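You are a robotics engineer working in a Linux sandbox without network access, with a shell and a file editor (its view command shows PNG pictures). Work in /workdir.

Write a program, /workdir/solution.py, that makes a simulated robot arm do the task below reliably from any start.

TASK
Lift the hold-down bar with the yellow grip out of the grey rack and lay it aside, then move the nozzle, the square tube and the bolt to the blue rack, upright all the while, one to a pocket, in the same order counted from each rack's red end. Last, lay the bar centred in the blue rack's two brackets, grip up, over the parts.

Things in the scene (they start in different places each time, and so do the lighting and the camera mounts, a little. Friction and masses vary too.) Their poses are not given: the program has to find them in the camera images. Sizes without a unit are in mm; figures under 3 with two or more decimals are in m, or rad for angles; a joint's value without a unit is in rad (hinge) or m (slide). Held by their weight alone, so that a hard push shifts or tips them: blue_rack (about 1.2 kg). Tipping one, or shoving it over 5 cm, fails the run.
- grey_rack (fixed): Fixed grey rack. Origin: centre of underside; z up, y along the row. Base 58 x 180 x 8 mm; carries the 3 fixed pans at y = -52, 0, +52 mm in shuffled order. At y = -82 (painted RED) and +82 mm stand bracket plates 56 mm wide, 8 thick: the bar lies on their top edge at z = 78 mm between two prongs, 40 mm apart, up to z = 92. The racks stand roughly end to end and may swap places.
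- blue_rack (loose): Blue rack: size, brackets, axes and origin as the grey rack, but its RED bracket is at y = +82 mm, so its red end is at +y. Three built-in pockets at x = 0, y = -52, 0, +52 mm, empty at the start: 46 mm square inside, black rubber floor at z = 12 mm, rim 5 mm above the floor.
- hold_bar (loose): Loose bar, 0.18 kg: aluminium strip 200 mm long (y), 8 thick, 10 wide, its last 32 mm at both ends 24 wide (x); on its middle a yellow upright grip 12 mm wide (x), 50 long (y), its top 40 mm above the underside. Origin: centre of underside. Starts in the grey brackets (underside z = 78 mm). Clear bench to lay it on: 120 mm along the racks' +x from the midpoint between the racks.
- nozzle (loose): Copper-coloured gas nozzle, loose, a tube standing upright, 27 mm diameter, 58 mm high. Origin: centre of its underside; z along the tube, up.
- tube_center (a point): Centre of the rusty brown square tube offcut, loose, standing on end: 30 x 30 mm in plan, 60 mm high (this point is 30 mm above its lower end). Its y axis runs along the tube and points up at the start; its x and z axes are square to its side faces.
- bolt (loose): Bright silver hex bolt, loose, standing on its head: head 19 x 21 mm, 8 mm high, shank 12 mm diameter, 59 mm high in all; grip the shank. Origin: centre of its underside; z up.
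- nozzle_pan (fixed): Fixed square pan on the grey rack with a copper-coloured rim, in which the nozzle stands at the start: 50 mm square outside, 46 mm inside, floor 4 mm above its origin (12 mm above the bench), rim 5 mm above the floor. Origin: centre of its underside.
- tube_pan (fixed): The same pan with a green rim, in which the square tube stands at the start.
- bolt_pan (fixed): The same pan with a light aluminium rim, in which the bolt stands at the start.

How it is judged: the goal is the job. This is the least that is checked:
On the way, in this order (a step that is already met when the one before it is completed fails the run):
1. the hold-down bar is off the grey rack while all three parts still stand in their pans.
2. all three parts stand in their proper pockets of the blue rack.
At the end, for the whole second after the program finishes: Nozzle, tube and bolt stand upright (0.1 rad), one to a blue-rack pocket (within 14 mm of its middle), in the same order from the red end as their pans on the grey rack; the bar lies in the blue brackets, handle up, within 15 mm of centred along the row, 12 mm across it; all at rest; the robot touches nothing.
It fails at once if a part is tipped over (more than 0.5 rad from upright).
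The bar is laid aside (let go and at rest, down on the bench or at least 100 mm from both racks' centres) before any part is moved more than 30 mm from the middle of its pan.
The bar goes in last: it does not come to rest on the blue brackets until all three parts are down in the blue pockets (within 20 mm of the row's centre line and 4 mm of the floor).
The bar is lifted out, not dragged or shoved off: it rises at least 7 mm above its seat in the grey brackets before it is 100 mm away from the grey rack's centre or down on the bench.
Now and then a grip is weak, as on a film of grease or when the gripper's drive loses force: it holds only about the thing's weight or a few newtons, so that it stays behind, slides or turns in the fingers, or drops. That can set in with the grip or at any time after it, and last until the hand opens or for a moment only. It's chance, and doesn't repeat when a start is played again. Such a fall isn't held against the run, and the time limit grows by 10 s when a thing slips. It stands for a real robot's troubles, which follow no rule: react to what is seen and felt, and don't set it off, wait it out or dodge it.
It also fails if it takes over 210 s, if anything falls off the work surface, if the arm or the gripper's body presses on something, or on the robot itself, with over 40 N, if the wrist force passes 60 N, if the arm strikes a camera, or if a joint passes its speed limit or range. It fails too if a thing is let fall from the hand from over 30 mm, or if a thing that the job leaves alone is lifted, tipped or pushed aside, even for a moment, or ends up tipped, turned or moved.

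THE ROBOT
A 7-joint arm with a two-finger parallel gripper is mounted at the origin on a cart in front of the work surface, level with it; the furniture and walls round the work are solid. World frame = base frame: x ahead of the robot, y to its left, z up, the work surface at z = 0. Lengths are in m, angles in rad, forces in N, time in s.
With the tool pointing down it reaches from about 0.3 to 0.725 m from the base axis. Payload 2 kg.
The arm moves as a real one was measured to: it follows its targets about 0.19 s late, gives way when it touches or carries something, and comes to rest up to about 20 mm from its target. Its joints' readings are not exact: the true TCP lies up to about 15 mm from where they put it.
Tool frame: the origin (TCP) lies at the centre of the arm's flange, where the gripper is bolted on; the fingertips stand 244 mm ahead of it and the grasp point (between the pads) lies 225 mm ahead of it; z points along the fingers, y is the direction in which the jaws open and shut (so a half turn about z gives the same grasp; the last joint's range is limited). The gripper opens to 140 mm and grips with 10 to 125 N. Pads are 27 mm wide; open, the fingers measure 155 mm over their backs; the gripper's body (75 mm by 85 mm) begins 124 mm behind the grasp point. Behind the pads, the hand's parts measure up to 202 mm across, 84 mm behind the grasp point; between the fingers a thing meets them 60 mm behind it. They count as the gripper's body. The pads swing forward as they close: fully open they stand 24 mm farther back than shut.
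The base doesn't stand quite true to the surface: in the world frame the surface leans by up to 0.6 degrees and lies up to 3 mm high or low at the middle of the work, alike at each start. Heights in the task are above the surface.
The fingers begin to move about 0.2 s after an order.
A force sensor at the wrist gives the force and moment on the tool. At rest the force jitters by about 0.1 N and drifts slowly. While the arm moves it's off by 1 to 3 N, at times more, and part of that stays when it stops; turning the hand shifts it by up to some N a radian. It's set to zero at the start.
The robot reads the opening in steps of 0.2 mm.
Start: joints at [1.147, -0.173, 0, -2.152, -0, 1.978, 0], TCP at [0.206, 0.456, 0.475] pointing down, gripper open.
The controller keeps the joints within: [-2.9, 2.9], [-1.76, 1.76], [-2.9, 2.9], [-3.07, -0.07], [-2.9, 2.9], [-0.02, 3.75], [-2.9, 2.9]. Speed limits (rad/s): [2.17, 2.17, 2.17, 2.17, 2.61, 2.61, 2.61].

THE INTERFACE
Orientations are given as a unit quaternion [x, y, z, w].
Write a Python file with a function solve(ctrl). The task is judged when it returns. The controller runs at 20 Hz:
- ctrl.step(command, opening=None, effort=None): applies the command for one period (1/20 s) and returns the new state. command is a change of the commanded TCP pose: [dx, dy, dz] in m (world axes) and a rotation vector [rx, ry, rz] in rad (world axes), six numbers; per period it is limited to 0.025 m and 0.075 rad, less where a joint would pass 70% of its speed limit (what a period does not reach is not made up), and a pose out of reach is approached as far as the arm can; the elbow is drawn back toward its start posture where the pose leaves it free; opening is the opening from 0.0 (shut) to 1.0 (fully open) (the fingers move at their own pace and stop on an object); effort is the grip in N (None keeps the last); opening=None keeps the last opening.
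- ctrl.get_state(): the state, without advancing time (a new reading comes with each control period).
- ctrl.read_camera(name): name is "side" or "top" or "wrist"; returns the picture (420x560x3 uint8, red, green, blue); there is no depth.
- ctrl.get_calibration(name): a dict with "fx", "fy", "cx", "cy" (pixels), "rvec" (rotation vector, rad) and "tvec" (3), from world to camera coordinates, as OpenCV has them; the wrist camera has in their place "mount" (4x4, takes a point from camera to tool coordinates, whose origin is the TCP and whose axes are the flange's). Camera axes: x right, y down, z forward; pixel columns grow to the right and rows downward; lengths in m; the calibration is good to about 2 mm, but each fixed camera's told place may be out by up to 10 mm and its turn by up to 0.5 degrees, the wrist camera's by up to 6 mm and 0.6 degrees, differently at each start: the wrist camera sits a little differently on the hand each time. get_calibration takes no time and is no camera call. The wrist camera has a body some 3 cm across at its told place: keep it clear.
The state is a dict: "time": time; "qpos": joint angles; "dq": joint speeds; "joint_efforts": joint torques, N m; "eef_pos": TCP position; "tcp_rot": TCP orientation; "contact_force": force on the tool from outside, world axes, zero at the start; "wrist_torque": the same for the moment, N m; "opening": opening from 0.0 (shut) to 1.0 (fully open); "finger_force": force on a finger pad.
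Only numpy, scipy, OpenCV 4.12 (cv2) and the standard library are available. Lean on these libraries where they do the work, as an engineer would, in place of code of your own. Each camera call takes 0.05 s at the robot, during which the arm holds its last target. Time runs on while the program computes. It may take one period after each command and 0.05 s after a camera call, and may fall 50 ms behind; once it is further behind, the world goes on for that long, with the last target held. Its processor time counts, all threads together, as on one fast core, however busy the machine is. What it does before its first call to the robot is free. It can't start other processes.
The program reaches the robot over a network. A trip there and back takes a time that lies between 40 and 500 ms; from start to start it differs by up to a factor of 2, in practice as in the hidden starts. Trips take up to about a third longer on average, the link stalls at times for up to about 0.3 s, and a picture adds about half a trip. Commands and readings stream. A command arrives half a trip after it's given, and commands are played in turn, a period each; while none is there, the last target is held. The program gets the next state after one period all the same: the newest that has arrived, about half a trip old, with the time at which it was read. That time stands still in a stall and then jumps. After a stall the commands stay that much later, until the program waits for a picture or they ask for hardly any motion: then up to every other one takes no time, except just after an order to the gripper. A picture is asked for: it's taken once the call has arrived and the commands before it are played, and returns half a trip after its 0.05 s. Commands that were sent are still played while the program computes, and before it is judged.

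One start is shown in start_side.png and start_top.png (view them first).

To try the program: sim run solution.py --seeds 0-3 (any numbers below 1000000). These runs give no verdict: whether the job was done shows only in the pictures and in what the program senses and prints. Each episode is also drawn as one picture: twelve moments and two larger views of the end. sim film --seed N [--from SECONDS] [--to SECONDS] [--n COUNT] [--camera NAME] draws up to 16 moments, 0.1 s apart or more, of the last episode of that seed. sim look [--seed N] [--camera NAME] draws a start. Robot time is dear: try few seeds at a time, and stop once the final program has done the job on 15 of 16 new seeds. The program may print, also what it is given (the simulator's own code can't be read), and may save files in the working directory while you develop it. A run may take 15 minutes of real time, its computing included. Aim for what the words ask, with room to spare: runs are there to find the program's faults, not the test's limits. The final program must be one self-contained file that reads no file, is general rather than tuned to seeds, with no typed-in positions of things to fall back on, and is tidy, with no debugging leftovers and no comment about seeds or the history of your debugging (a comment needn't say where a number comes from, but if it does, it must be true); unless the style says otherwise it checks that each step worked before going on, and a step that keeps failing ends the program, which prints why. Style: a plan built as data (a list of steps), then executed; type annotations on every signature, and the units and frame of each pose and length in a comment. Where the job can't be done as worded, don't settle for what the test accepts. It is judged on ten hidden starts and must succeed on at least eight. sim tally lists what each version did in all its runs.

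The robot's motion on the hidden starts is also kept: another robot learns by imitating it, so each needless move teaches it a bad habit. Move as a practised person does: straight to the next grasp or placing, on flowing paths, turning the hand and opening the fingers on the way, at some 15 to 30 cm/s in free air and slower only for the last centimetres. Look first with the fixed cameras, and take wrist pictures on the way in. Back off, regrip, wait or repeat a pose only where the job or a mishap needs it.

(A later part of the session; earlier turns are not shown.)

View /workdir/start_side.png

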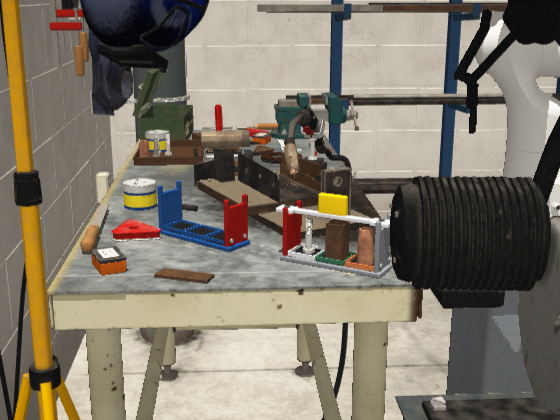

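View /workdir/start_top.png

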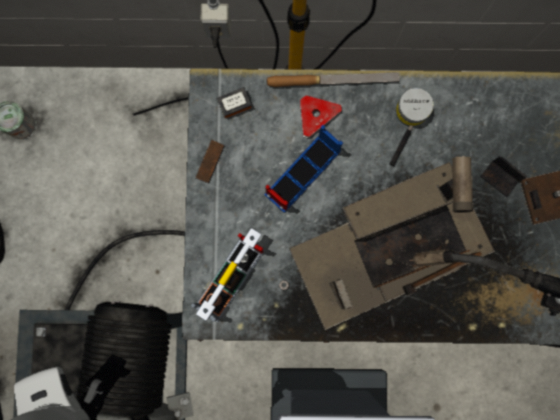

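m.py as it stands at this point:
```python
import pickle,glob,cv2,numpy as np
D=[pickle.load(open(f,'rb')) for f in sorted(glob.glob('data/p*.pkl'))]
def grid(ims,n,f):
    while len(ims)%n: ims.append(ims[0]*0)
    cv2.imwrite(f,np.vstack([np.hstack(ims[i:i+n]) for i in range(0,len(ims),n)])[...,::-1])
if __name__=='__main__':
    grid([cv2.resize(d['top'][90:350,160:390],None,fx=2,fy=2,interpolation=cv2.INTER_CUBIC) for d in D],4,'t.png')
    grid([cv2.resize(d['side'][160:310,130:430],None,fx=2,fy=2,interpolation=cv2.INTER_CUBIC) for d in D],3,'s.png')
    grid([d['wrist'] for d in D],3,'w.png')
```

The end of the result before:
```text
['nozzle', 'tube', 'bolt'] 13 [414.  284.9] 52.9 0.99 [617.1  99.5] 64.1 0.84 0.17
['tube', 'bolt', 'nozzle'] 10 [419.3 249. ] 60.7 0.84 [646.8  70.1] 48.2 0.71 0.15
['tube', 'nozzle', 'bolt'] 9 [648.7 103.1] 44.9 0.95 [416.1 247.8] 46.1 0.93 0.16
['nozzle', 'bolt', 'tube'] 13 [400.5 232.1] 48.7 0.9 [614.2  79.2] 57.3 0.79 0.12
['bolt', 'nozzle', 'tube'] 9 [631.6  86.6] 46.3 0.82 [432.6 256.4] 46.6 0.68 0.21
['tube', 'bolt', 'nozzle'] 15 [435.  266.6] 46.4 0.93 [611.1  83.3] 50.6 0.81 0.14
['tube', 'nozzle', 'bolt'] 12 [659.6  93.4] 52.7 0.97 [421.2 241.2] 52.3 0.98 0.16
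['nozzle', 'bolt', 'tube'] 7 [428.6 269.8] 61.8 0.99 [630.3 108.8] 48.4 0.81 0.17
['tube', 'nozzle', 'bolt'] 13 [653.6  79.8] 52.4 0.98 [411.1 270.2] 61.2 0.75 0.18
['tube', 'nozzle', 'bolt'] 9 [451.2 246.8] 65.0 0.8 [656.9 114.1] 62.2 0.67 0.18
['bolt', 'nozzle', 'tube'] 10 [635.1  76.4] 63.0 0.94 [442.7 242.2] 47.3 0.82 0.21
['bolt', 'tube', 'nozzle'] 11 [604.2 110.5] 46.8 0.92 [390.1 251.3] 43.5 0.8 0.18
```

```bash
cd /workdir; cat > src/3_arm.py <<'E'
# ---------------------------------------------------------------- motion

PERIOD = 0.05
TRAVEL_SPEED = 0.30   # m/s, peak, in free air
LIFT_SPEED = 0.22     # m/s, peak, into and out of a rack
TOUCH_SPEED = 0.035   # m/s, peak, over the last centimetre
TURN_SPEED = 1.2      # rad/s, peak


def pointing_down(yaw: float) -> Rotation:
    return Rotation.from_euler("xz", (np.pi, yaw))


class Leg(NamedTuple):
    """One straight stretch of a path."""
    goal: Array        # hand goal
    speed: float       # m/s, peak
    lead: float = 0.0  # s by which it starts before the leg ahead of it ends, rounding the corner


class Arm:
    """Streams smooth paths of the grasp point, and trims out the arm's sag and stiction."""

    def __init__(self, ctrl: Any) -> None:
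        self.ctrl = ctrl
        self.state: dict[str, Any] = ctrl.get_state()
        tool = self.tool()
        self.goal = np.r_[apply(tool, GRASP_POINT), heading(tool)]
        self.trim = np.zeros(6)  # added to the goal: shift (m) and rotation vector (rad), world
        self.sent = deque([(self.goal[:3], Rotation.from_matrix(tool[:3, :3]))] * 40, maxlen=40)
        self.forces: deque[float] = deque([0.0], maxlen=3)
        self.picture_times: list[float] = []

    def tool(self) -> Array:
        """The tool's pose in the world, as last read."""
        return make_pose(self.state["eef_pos"], Rotation.from_quat(self.state["tcp_rot"]).as_rotvec())

    def position(self) -> Array:
        """The grasp point in the world (m), as last read."""
        return apply(self.tool(), GRASP_POINT)

    def gap(self) -> float:
        """The distance between the pads (m)."""
        return self.state["opening"] * FULL_OPENING

    def support(self) -> float:
        """The upward force on the tool (N), over the last few readings."""
        return float(np.mean(self.forces))

    def lag(self) -> int:
        """Periods between a command and the reading that shows it carried out."""
        return min(round((np.median(self.picture_times) + 0.1) / PERIOD), 30)

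    def picture(self, camera: str) -> Array:
        """Take a picture. The wait for it measures the link's round trip."""
        before = self.state["time"]
        image = self.ctrl.read_camera(camera)
        self.state = self.ctrl.get_state()
        self.picture_times.append(self.state["time"] - before)
        self.sent.extend([self.sent[-1]] * self.sent.maxlen)
        return image

    def tick(self, goal: Array, gap: float | None = None, effort: float | None = None,
             steer: bool = False) -> None:
        """Command `goal` for one period; with `steer`, learn the level and turning trim."""
        if steer:
            point, turn = self.sent[-self.lag()]
            drift = np.linalg.norm((self.sent[-self.lag() + 2][0] - self.sent[-self.lag() - 2][0])[:2])
            if drift < 3 * MM:
                miss = np.r_[point - self.position(),
                             (turn * Rotation.from_quat(self.state["tcp_rot"]).inv()).as_rotvec()]
                miss = np.clip(miss, *np.outer((-1, 1), (0.02,) * 3 + (0.06,) * 3))
                self.trim += np.array([0.15, 0.15, 0.0, 0.1, 0.1, 0.1]) * (miss - self.trim)
        last_point, last_turn = self.sent[-1]
        point = goal[:3] + self.trim[:3]
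        turn = Rotation.from_rotvec(self.trim[3:]) * pointing_down(goal[3])
        shift = point - turn.apply(GRASP_POINT) - (last_point - last_turn.apply(GRASP_POINT))
        self.state = self.ctrl.step(np.r_[shift, (turn * last_turn.inv()).as_rotvec()],
                                    None if gap is None else gap / FULL_OPENING, effort)
        self.goal = goal
        self.sent.append((point, turn))
        self.forces.append(self.state["contact_force"][2])

    def glide(self, legs: Sequence[Leg], stop: Callable[[], bool] = lambda: False,
              gap: float | None = None, gap_leg: int = 0, steer: bool = False) -> bool:
        """Follow the legs as one flowing path, setting the fingers `gap` (m) apart from the
        start of leg `gap_leg`. Breaks off, and returns True, as soon as `stop` holds."""
        origin = self.goal
        moves = np.diff([origin] + [leg.goal for leg in legs], axis=0)
        spans = np.array([max(np.pi / 2 * np.linalg.norm(move[:3]) / leg.speed,
                              np.pi / 2 * abs(move[3]) / TURN_SPEED, 0.4)
                          for move, leg in zip(moves, legs)])
        starts = np.zeros(len(legs))
        for k in range(1, len(legs)):
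            starts[k] = starts[k - 1] + max(spans[k - 1] - legs[k].lead, 0.0)
        for time in np.arange(PERIOD, max(starts + spans) + PERIOD, PERIOD):
            shares = (1 - np.cos(np.pi * np.clip((time - starts) / spans, 0, 1))) / 2
            self.tick(origin + shares @ moves, gap if time > starts[gap_leg] else None, steer=steer)
            if stop():
                return True
        return False

    def hold(self, periods: int, stop: Callable[[], bool] = lambda: False,
             steer: bool = False) -> bool:
        """Keep the goal for up to `periods`. Returns True as soon as `stop` holds."""
        for _ in range(periods):
            if stop():
                return True
            self.tick(self.goal, steer=steer)
        return stop()


E
cat > src/4_job.py <<'E'
# ---------------------------------------------------------------- the job

GRIP_FORCE = 30.0
APPROACH_GAP = 64 * MM
CLEAR_Z = PRONG_Z + 28 * MM
TIP_REACH = 19 * MM


class Place(NamedTuple):
    rack: str
    y: float
    z: float


class Step(NamedTuple):
    thing: Thing
    target: Place


def make_plan(order: Sequence[Thing]) -> list[Step]:
    return [Step(BAR, Place("bench", 0.0, 0.0)),
            *(Step(part, Place("blue", y, FLOOR_Z)) for part, y in zip(order, reversed(SLOT_Y))),
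            Step(BAR, Place("blue", 0.0, SEAT_Z))]


def at_height(goal: Array, z: float) -> Array:
    return np.array([goal[0], goal[1], z, goal[3]])


def mm(v: Array) -> Array:
    return np.round(np.asarray(v) * 1e3, 1)


class Job:
    def __init__(self, ctrl: Any) -> None:
        self.arm = Arm(ctrl)
        self.lens = ctrl.get_calibration("wrist")
        self.mount = None
        top = ctrl.get_calibration("top")
        view = View(self.arm.picture("top"), top, np.linalg.inv(make_pose(top["tvec"], top["rvec"])))
        self.models = {"blue": rack_model("blue", 1, ["blue"] * 3)}
        blue = find_rack(view, self.models["blue"], 110, 25 * MM, 1)
        seat = make_pose((0, 0, SEAT_Z))
        grey = find_rack(view, rack_model("grey", -1, ["grey"] * 3) + placed(BAR.model, seat), 27, 110 * MM, -1)
        self.order, lead = read_order(view, grey.pose)
        print([p.name for p in self.order], lead)
        self.models["grey"] = rack_model("grey", -1, [part.rim for part in self.order])
        self.frames = {"grey": grey.pose, "blue": blue.pose, "bench": np.eye(4)}
        self.where = {part: ("grey", make_pose((0, y, FLOOR_Z))) for part, y in zip(self.order, SLOT_Y)}
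        self.where[BAR] = ("grey", seat)
        self.seen = set()
        self.held = None
        azimuth = np.arctan2(grey.pose[1, 3], grey.pose[0, 3])
        self.row_yaw = azimuth + wrap(heading(grey.pose) + np.pi / 2 - azimuth, np.pi)

    def pose(self, thing):
        frame, pose = self.where[thing]
        return self.frames[frame] @ pose

    def yaw(self, pose):
        return self.row_yaw + wrap(heading(pose) + np.pi / 2 - self.row_yaw, np.pi)

    def scene(self, frame, without=None):
        solids = placed(self.models.get(frame, []), self.frames[frame]) if without != frame else []
        for thing, (f, _) in self.where.items():
            if f == frame and thing is not without:
                solids += placed(thing.model, self.pose(thing))
        return solids

    def look(self, frame):
        arm = self.arm
        image = arm.picture("wrist")
        tool, gap = arm.tool(), arm.gap()
        if self.mount is None:
            self.mount = measure_mount(image, self.lens, gap).pose
        screen = [Solid(s.corners, "unknown") for s in pad_model(gap) + linkage_model(gap)]
        if self.held:
            screen += [Solid(s.corners, "unknown") for s in placed(self.held[0].model, self.held[1])]
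        view = View(image, self.lens, tool @ self.mount, placed(screen, tool))
        self.arm.ctrl.note(frame=frame, mount=self.mount, frames=dict(self.frames), where={t.name: w for t, w in self.where.items()}, held=self.held and (self.held[0].name, self.held[1]), order=[p.name for p in self.order])
        if frame == "bench":
            return view
        old = self.frames[frame]
        model = self.models[frame]
        if frame not in self.seen:
            whole = model + placed(self.scene(frame, frame), np.linalg.inv(old))
            self.frames[frame] = view.search(whole, old, (), 33 * MM, 3 * MM).pose
        else:
            self.frames[frame] = view.search(model, old, self.scene(frame, frame), 8 * MM, 2 * MM).pose
        level = make_pose(self.frames[frame][:3, 3], (0, 0, heading(self.frames[frame])))
        fit = view.refine(model, self.frames[frame], self.scene(frame, frame), (0.01, 0.01, 0.01, 0.008, 0.008, 0.05), level)
        self.frames[frame] = fit.pose
        print(" %.1f" % arm.state["time"], frame, mm(fit.pose[:3, 3]), mm(fit.pose[2, :2]), "%.3f q%.2f" % (heading(fit.pose), fit.quality), "dq %.3f" % np.abs(arm.state["dq"]).max())
        if not self.seen:
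            self.frames["blue"] = make_pose(fit.pose[:3, 3] - old[:3, 3]) @ self.frames["blue"]
        self.seen.add(frame)
        return view

    def locate(self, view, thing):
        frame, _ = self.where[thing]
        around = self.scene(frame, thing)
        turns = {TUBE: np.linspace(-0.3, 0.3, 5), BAR: (-0.04, 0, 0.04)}.get(thing, (0.0,))
        pose = view.search(thing.model, self.pose(thing), around, 12 * MM, 1.5 * MM, turns).pose
        fit = view.refine(thing.model, pose, around, (0.005, 0.005, 0.003 * (frame == "bench"), 0, 0, 0.1 * (thing.symmetry > 0)), reaches=(2.5, 1.5))
        self.where[thing] = (frame, np.linalg.inv(self.frames[frame]) @ fit.pose)
        print("   ", thing.name, mm(self.where[thing][1][:3, 3]), "%.2f q%.2f" % (heading(self.where[thing][1]), fit.quality))
        return fit

    def grasp_goal(self, thing):
        pose = self.pose(thing)
        frame = self.frames[self.where[thing][0]]
        yaw = self.yaw(pose) if thing is BAR else self.yaw(frame)
        if thing is TUBE:
            yaw += np.clip(wrap(heading(pose) - yaw, np.pi / 2), -0.15, 0.15)
        return np.r_[apply(pose, np.array([0, 0, thing.grasp_z])), yaw]

    def travel(self, goal, clear, gap=None):
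        arm = self.arm
        legs = [Leg(goal, TRAVEL_SPEED, 0.25)]
        if arm.goal[2] < clear - 3 * MM:
            legs.insert(0, Leg(at_height(arm.goal, clear), LIFT_SPEED))
        arm.glide(legs, gap=gap, gap_leg=len(legs) - 1)
        arm.hold(4)

    def way_down(self, goal, slow):
        arm = self.arm
        aside = np.linalg.norm((goal - arm.goal)[:2])
        return [Leg(at_height(goal, arm.goal[2]), 0.08), Leg(at_height(goal, goal[2] + slow), LIFT_SPEED, 0.4 if aside < 8 * MM else 0.25), Leg(goal, TOUCH_SPEED, 0.25)]

    def pick(self, thing):
        arm = self.arm
        frame = self.where[thing][0]
        goal = self.grasp_goal(thing)
        ground = self.frames["grey"][2, 3]
        clear = ground + CLEAR_Z + TIP_REACH + (26 * MM if thing is BAR and frame != "bench" else 0)
        self.travel(at_height(goal, clear + (10 * MM if not self.seen else 0)), clear, APPROACH_GAP)
        view = self.look(frame)
        self.locate(view, thing)
        goal = self.grasp_goal(thing)
        arm.glide(self.way_down(goal, 8 * MM), steer=True)
        arm.hold(2, steer=True)
        e0 = arm.position() - goal[:3]
        arm.tick(arm.goal, 0.0, GRIP_FORCE)
        arm.hold(6)
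        self.look(frame) if False else (arm.picture("wrist"), arm.ctrl.note(frame="grip"))
        arm.hold(40, lambda: arm.state["finger_force"] > 0.5 * GRIP_FORCE)
        tool = arm.tool()
        grip = np.linalg.inv(tool) @ self.pose(thing)
        print("    grasp err", mm(e0), mm(arm.position() - goal[:3]), "grip", mm(grip[:3, 3]), "gap", mm(arm.gap()), arm.state["finger_force"], "trim", mm(arm.trim), arm.state["contact_force"].round(1))
        square = np.sign(grip[1, 0]) * np.pi / 2
        true = make_pose((grip[0, 3], 0, grip[2, 3])) @ make_pose((0, 0, 0), (0, 0, square)) @ make_pose((0, 0, 0), (np.pi, 0, 0))
        self.held = (thing, true)
        del self.where[thing]

    def place_goal(self, target):
        grip = self.held[1]
        frame = self.frames[target.rack]
        yaw = self.yaw(frame)
        return np.r_[apply(frame, np.array([0, target.y, target.z])) + pointing_down(yaw).apply(GRASP_POINT - grip[:3, 3]), yaw]

    def put(self, thing, target):
        arm = self.arm
        if target.rack == "bench":
            middle = (self.frames["grey"] + self.frames["blue"]) / 2
            self.frames["bench"] = make_pose(middle[:3, 3], (0, 0, heading(middle))) @ make_pose((120 * MM, 0, 0))
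        goal = self.place_goal(target)
        clear = goal[2] - target.z + CLEAR_Z
        self.travel(at_height(goal, clear), clear)
        self.look(target.rack)
        goal = self.place_goal(target)
        base = arm.support()
        touched = lambda: arm.support() > base + 4
        hit = arm.glide(self.way_down(at_height(goal, goal[2] - 3 * MM), 13 * MM), touched, steer=True)
        hit = hit or arm.hold(arm.lag(), touched, steer=True)
        hit = hit or arm.glide([Leg(at_height(goal, goal[2] - 15 * MM), 0.015)], touched)
        print("    place", hit, "err", mm(arm.position() - goal[:3]), "cmd", mm(arm.goal[2] - goal[2]), "F %.1f" % (arm.support() - base), "gap", mm(arm.gap()), "trim", mm(arm.trim))
        self.where[thing] = (target.rack, np.linalg.inv(self.frames[target.rack]) @ arm.tool() @ self.held[1])
        p = self.where[thing][1]
        self.where[thing] = (target.rack, make_pose((p[0, 3], p[1, 3], target.z), (0, 0, heading(p))))
        print("    expect", mm(p[:3, 3]))
        self.held = None
        arm.tick(at_height(arm.goal, arm.position()[2]), thing.width + 24 * MM)
        arm.hold(7)
        self.locate(self.look(target.rack), thing)


def solve(ctrl: Any) -> None:
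    job = Job(ctrl)
    for step in make_plan(job.order):
        job.pick(step.thing)
        job.put(step.thing, step.target)
    job.arm.glide([Leg(at_height(job.arm.goal, job.arm.goal[2] + 0.07), LIFT_SPEED)])
    job.arm.hold(10)
E
cat > src/9_rec.py <<'E'


import pickle, time as _time, traceback
_solve = solve
class _Rec:
    def __init__(s, c): s.c = c; s.log = []; s.pics = []
    def step(s, cmd, o=None, e=None):
        st = s.c.step(cmd, o, e); s.log.append((np.array(cmd), o, st)); return st
    def get_state(s): return s.c.get_state()
    def get_calibration(s, n): return s.c.get_calibration(n)
    def read_camera(s, n):
        im = s.c.read_camera(n); s.pics.append(dict(name=n, im=im, state=s.c.get_state(), i=len(s.log))); return im
    def note(s, **k): s.pics[-1].update(k)
def solve(ctrl):
    r = _Rec(ctrl)
    try: _solve(r)
    except Exception: print(traceback.format_exc()); 
    finally:
        f = 'data/r%d.pkl' % (_time.time_ns() // 1000 % 10**10); print(f)
        pickle.dump(dict(log=r.log, pics=r.pics, cal={n: ctrl.get_calibration(n) for n in ('top', 'side', 'wrist')}), open(f, 'wb'))
E
cat src/[1-49]_*.py > dev.py; sim run dev.py --seeds 0-1
```

```text
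seed 0: ran (50.47 s, 0.42 s of it while the program computed)
  peaks (forces smoothed over 0.04 s; joint_speed as a share of its limit): {'wrist_N': 20.7, 'joint_speed': 0.47}
  printed:
    ['tube', 'bolt', 'nozzle'] 9.760845247478532
     4.4 grey [650.9  62.5   3.2] [  3.  -14.8] 0.840 q0.94 dq 0.031
        bar [ 3.   7.5 78. ] -0.00 q0.72
        grasp err [-1.8 -2.1 51.8] [-2.1  0.2 -6.6] grip [  2.5  -1.8 249.4] gap 11.2 29.715228974819183 trim [  0.9   2.    0.    5.3  12.1 -16.7] [ 1.9 -3.7 -1.7]
        place True err [-0.3 -0.6  0.9] cmd -3.0 F 5.2 gap 11.2 trim [  5.3  -1.4   0.   -4.5 -11.4 -17.7]
        expect [-1.1  0.3  0.9]
        bar [-1.1  0.3  0. ] -0.00 q0.89
     13.1 grey [650.6  61.8   4.2] [ -1.7 -19.9] 0.844 q0.94 dq 0.010
        tube [ -1.5 -52.   12. ] -0.00 q0.91
        grasp err [-0.3 -1.  51.7] [ 0.1 -0.8 -5.9] grip [ 2.00e-01 -1.00e+00  2.52e+02] gap 29.6 30.227694511413574 trim [ 2.4  3.6  0.  16.1  6.7  6.7] [ 1.8 -4.  -0.2]
     18.2 blue [423.5 243.7   0.9] [  5.  -18.8] 1.048 q0.97 dq 0.009
        place True err [-7.  -0.5  3.5] cmd -3.0 F 11.8 gap 29.6 trim [  3.5   3.2   0.    8.1 -11.5 -15.8]
        expect [-3.7 58.3 15.6]
     20.5 blue [423.1 246.   -0.7] [  0.3 -15. ] 1.046 q0.88 dq 0.012
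        tube [-5.2 56.8 12. ] -0.00 q0.69
     23.6 grey [650.7  62.1   5.5] [  1.7 -14.5] 0.846 q0.98 dq 0.011
        bolt [ 4.5  0.  12. ] 0.00 q1.00
        grasp err [-4.9 -1.3 49.2] [-0.7 -0.3 -4.9] grip [  1.1  -1.2 255. ] gap 10.7 34.65521246934259 trim [ 3.1  3.3  0.  18.6  7.6  7. ] [ 1.7 -3.8 -0.8]
     28.3 blue [422.9 242.9   2.9] [  0.5 -13.4] 1.046 q0.93 dq 0.008
        place True err [-5.4 -2.   0.5] cmd -3.0 F 11.9 gap 10.9 trim [  3.3   1.6   0.    3.1 -13.9 -13.2]
        expect [-4.4  4.1 12.6]
     30.5 blue [422.3 246.9   4.4] [  0.  -11.7] 1.047 q0.93 dq 0.008
        bolt [-7.3  1.1 12. ] 0.00 q0.89
     33.1 grey [650.9  60.7   6.7] [  3.7 -19.1] 0.844 q0.98 dq 0.011
        nozzle [ 1.5 50.5 12. ] -0.00 q0.85
        grasp err [-3.2 -0.1 44.3] [-1.2 -0.8 -5.5] grip [  1.2  -2.1 252.5] gap 24.9 31.58254113995021 trim [ 2.7  3.9  0.  16.6  7.4  8.2] [ 1.5 -4.   1.3]
     37.2 blue [422.4 242.5   2.2] [  2.5 -13.2] 1.042 q0.98 dq 0.010
        place True err [-4.6 -2.9  0.3] cmd -3.0 F 4.2 gap 25.1 trim [  3.8   0.5   0.    0.  -15.5 -12.5]
        expect [ -4.7 -49.2  12.4]
     39.5 blue [422.8 246.7   3.8] [-4.2 -6.9] 1.048 q0.86 dq 0.007
        nozzle [ -9.2 -49.2  12. ] 0.00 q0.84
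        bar [ 0.4 -2.7  0. ] -0.00 q0.92
        grasp err [-3.2 -1.  41.8] [-0.7 -0.4 -4.7] grip [  0.5  -1.1 251.3] gap 11.2 31.45567238330841 trim [  3.    0.7   0.   -3.4   0.7 -20.3] [ 1.6 -3.  -0.7]
     45.8 blue [422.5 243.6   1.2] [  5.1 -16. ] 1.044 q0.94 dq 0.009
        place True err [-2.6 -2.5  0.1] cmd -3.0 F 8.4 gap 11.2 trim [  1.3   3.2   0.   11.4 -11.5 -22. ]
        expect [-3.7  0.9 78.1]
     47.8 blue [423.1 245.8   4.7] [-2.5 -9.4] 1.053 q0.94 dq 0.006
        bar [-5.2  2.4 78. ] 0.00 q0.75
    data/r5015239857.pkl
seed 1: ran (48.73 s, 0.28 s of it while the program computed)
  peaks (forces smoothed over 0.04 s; joint_speed as a share of its limit): {'wrist_N': 18.41, 'joint_speed': 0.47}
  printed:
    ['nozzle', 'tube', 'bolt'] 13.242880074174742
     4.0 grey [636.2  80.4   5.2] [-1.9 -3.2] 1.103 q0.97 dq 0.046
        bar [ 0.   7.5 78. ] -0.00 q0.98
        grasp err [-8.4 -1.7 38.1] [-3.6 -0.4 -6.5] grip [  3.6  -2.2 249.4] gap 11.2 30.831744074821472 trim [  0.3   2.1   0.    4.1  11.8 -15. ] [-2.6  0.9 -1.8]
        place True err [ 0.9 -0.6  0.9] cmd -3.0 F 5.1 gap 11.2 trim [  5.   -1.    0.   -3.8 -11.4 -17.8]
        expect [-0.4 -0.8  0.9]
        bar [ 0.9 -0.7 -4.3] -0.01 q0.92
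     12.3 grey [635.5  79.6   5.6] [ 0.3 -0.4] 1.108 q0.95 dq 0.007
        nozzle [ -0.  -50.5  12. ] 0.00 q0.81
        grasp err [-1.1 -0.8 24. ] [ 0.5 -1.3 -5.9] grip [ -0.8  -1.4 252.1] gap 24.9 31.37194171518786 trim [ 2.1  3.3  0.  14.7  4.9  6.8] [-2.7  0.7  0.4]
     17.1 blue [432.6 270.8   5.2] [-0. -0.] 0.939 q0.84 dq 0.006
        place True err [-6.7 -0.2 -0.7] cmd -3.0 F 5.9 gap 24.9 trim [  3.7   3.    0.    7.3 -14.6 -15.5]
        expect [-4.1 57.8 11.3]
     19.3 blue [432.2 273.6   5.2] [0. 0.] 0.939 q0.56 dq 0.016
        nozzle [-7.1 54.8 12. ] -0.00 q0.88
     22.2 grey [636.   80.    6.2] [0.1 6. ] 1.108 q0.98 dq 0.015
        tube [ 1.5 -0.  12. ] 0.15 q0.80
        grasp err [-2.3 -1.1 23.2] [ 0.  -0.5 -5.8] grip [-1.000e-01 -7.000e-01  2.522e+02] gap 30.3 29.01326206396334 trim [ 3.3  3.2  0.  17.9  4.8 -1.2] [-1.8  0.2 -1.1]
     26.5 blue [432.6 270.8   5.2] [-0. -0.] 0.939 q0.88 dq 0.008
        place True err [-3.9 -3.9  0.4] cmd -3.0 F 4.1 gap 30.1 trim [  4.7   2.    0.    1.9 -19.3 -14. ]
        expect [-5.5  1.  12.4]
     28.6 blue [432.2 273.6   5.2] [0. 0.] 0.939 q0.82 dq 0.009
        tube [-7.  -0.5 12. ] 0.00 q0.90
     31.0 grey [636.8  79.2   6.8] [ -2.5 -27.8] 1.111 q0.98 dq 0.012
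        bolt [-0.  47.5 12. ] 0.00 q0.86
        grasp err [-2.5 -0.5 23.2] [-0.7 -0.5 -5.6] grip [  1.6  -1.1 254.4] gap 10.7 29.98682588338852 trim [ 3.2  3.6  0.  14.9  5.3  8.6] [-2.7  0.5 -0.1]
     34.8 blue [432.6 268.5   4.4] [ 7.9 -5.3] 0.906 q0.96 dq 0.008
        place True err [-3.2 -3.   0.5] cmd -3.0 F 4.4 gap 10.7 trim [  4.2   0.6   0.   -1.4 -18.  -13.1]
        expect [ -4.3 -51.1  12.6]
     37.1 blue [431.2 272.1   5.3] [-1.9  4.2] 0.915 q0.88 dq 0.008
        bolt [ -7.3 -51.1  12. ] 0.00 q0.88
        bar [ 2.4 -5.2 -4.3] -0.01 q0.94
        grasp err [-3.3 -0.7 19.1] [ 3.   1.3 -3.1] grip [ -1.9   2.6 252.9] gap 11.2 30.273470456801306 trim [ 4.7 -2.2  0.  -4.9 -3.1 15. ] [-2.7  0.9  1.2]
     43.0 blue [431.3 269.4   5. ] [  6.4 -12. ] 0.909 q0.97 dq 0.024
        place True err [-0.1 -1.8 -5.3] cmd -14.2 F 4.2 gap 11.2 trim [  2.6   4.4   0.   12.3 -14.6 -19.3]
        expect [-1.5 -1.1 72.7]
     46.2 blue [431.9 271.6   4.6] [  9.5 -10.7] 0.914 q0.94 dq 0.004
        bar [-3.   0.4 78. ] 0.00 q0.89
    data/r5009780650.pkl
seed 0 drawn, picture: /workdir/pics/film_17_0.png
seed 1 drawn, picture: /workdir/pics/film_17_1.png
2 run
```

View /workdir/pics/film_17_0.png

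```bash
cd /workdir; cat > b.py <<'E'
from m import *
import sys
r=pickle.load(open(sys.argv[1],'rb'))
z=lambda im:cv2.resize(((im[70:350,190:340]/255.)**0.7*255).astype(np.uint8),None,fx=2,fy=2,interpolation=cv2.INTER_CUBIC)
grid([z(p['im']) for p in r['pics'] if p['name']=='wrist'],7,'w.png')
E
python3 b.py data/r5015239857.pkl
```

View /workdir/w.png

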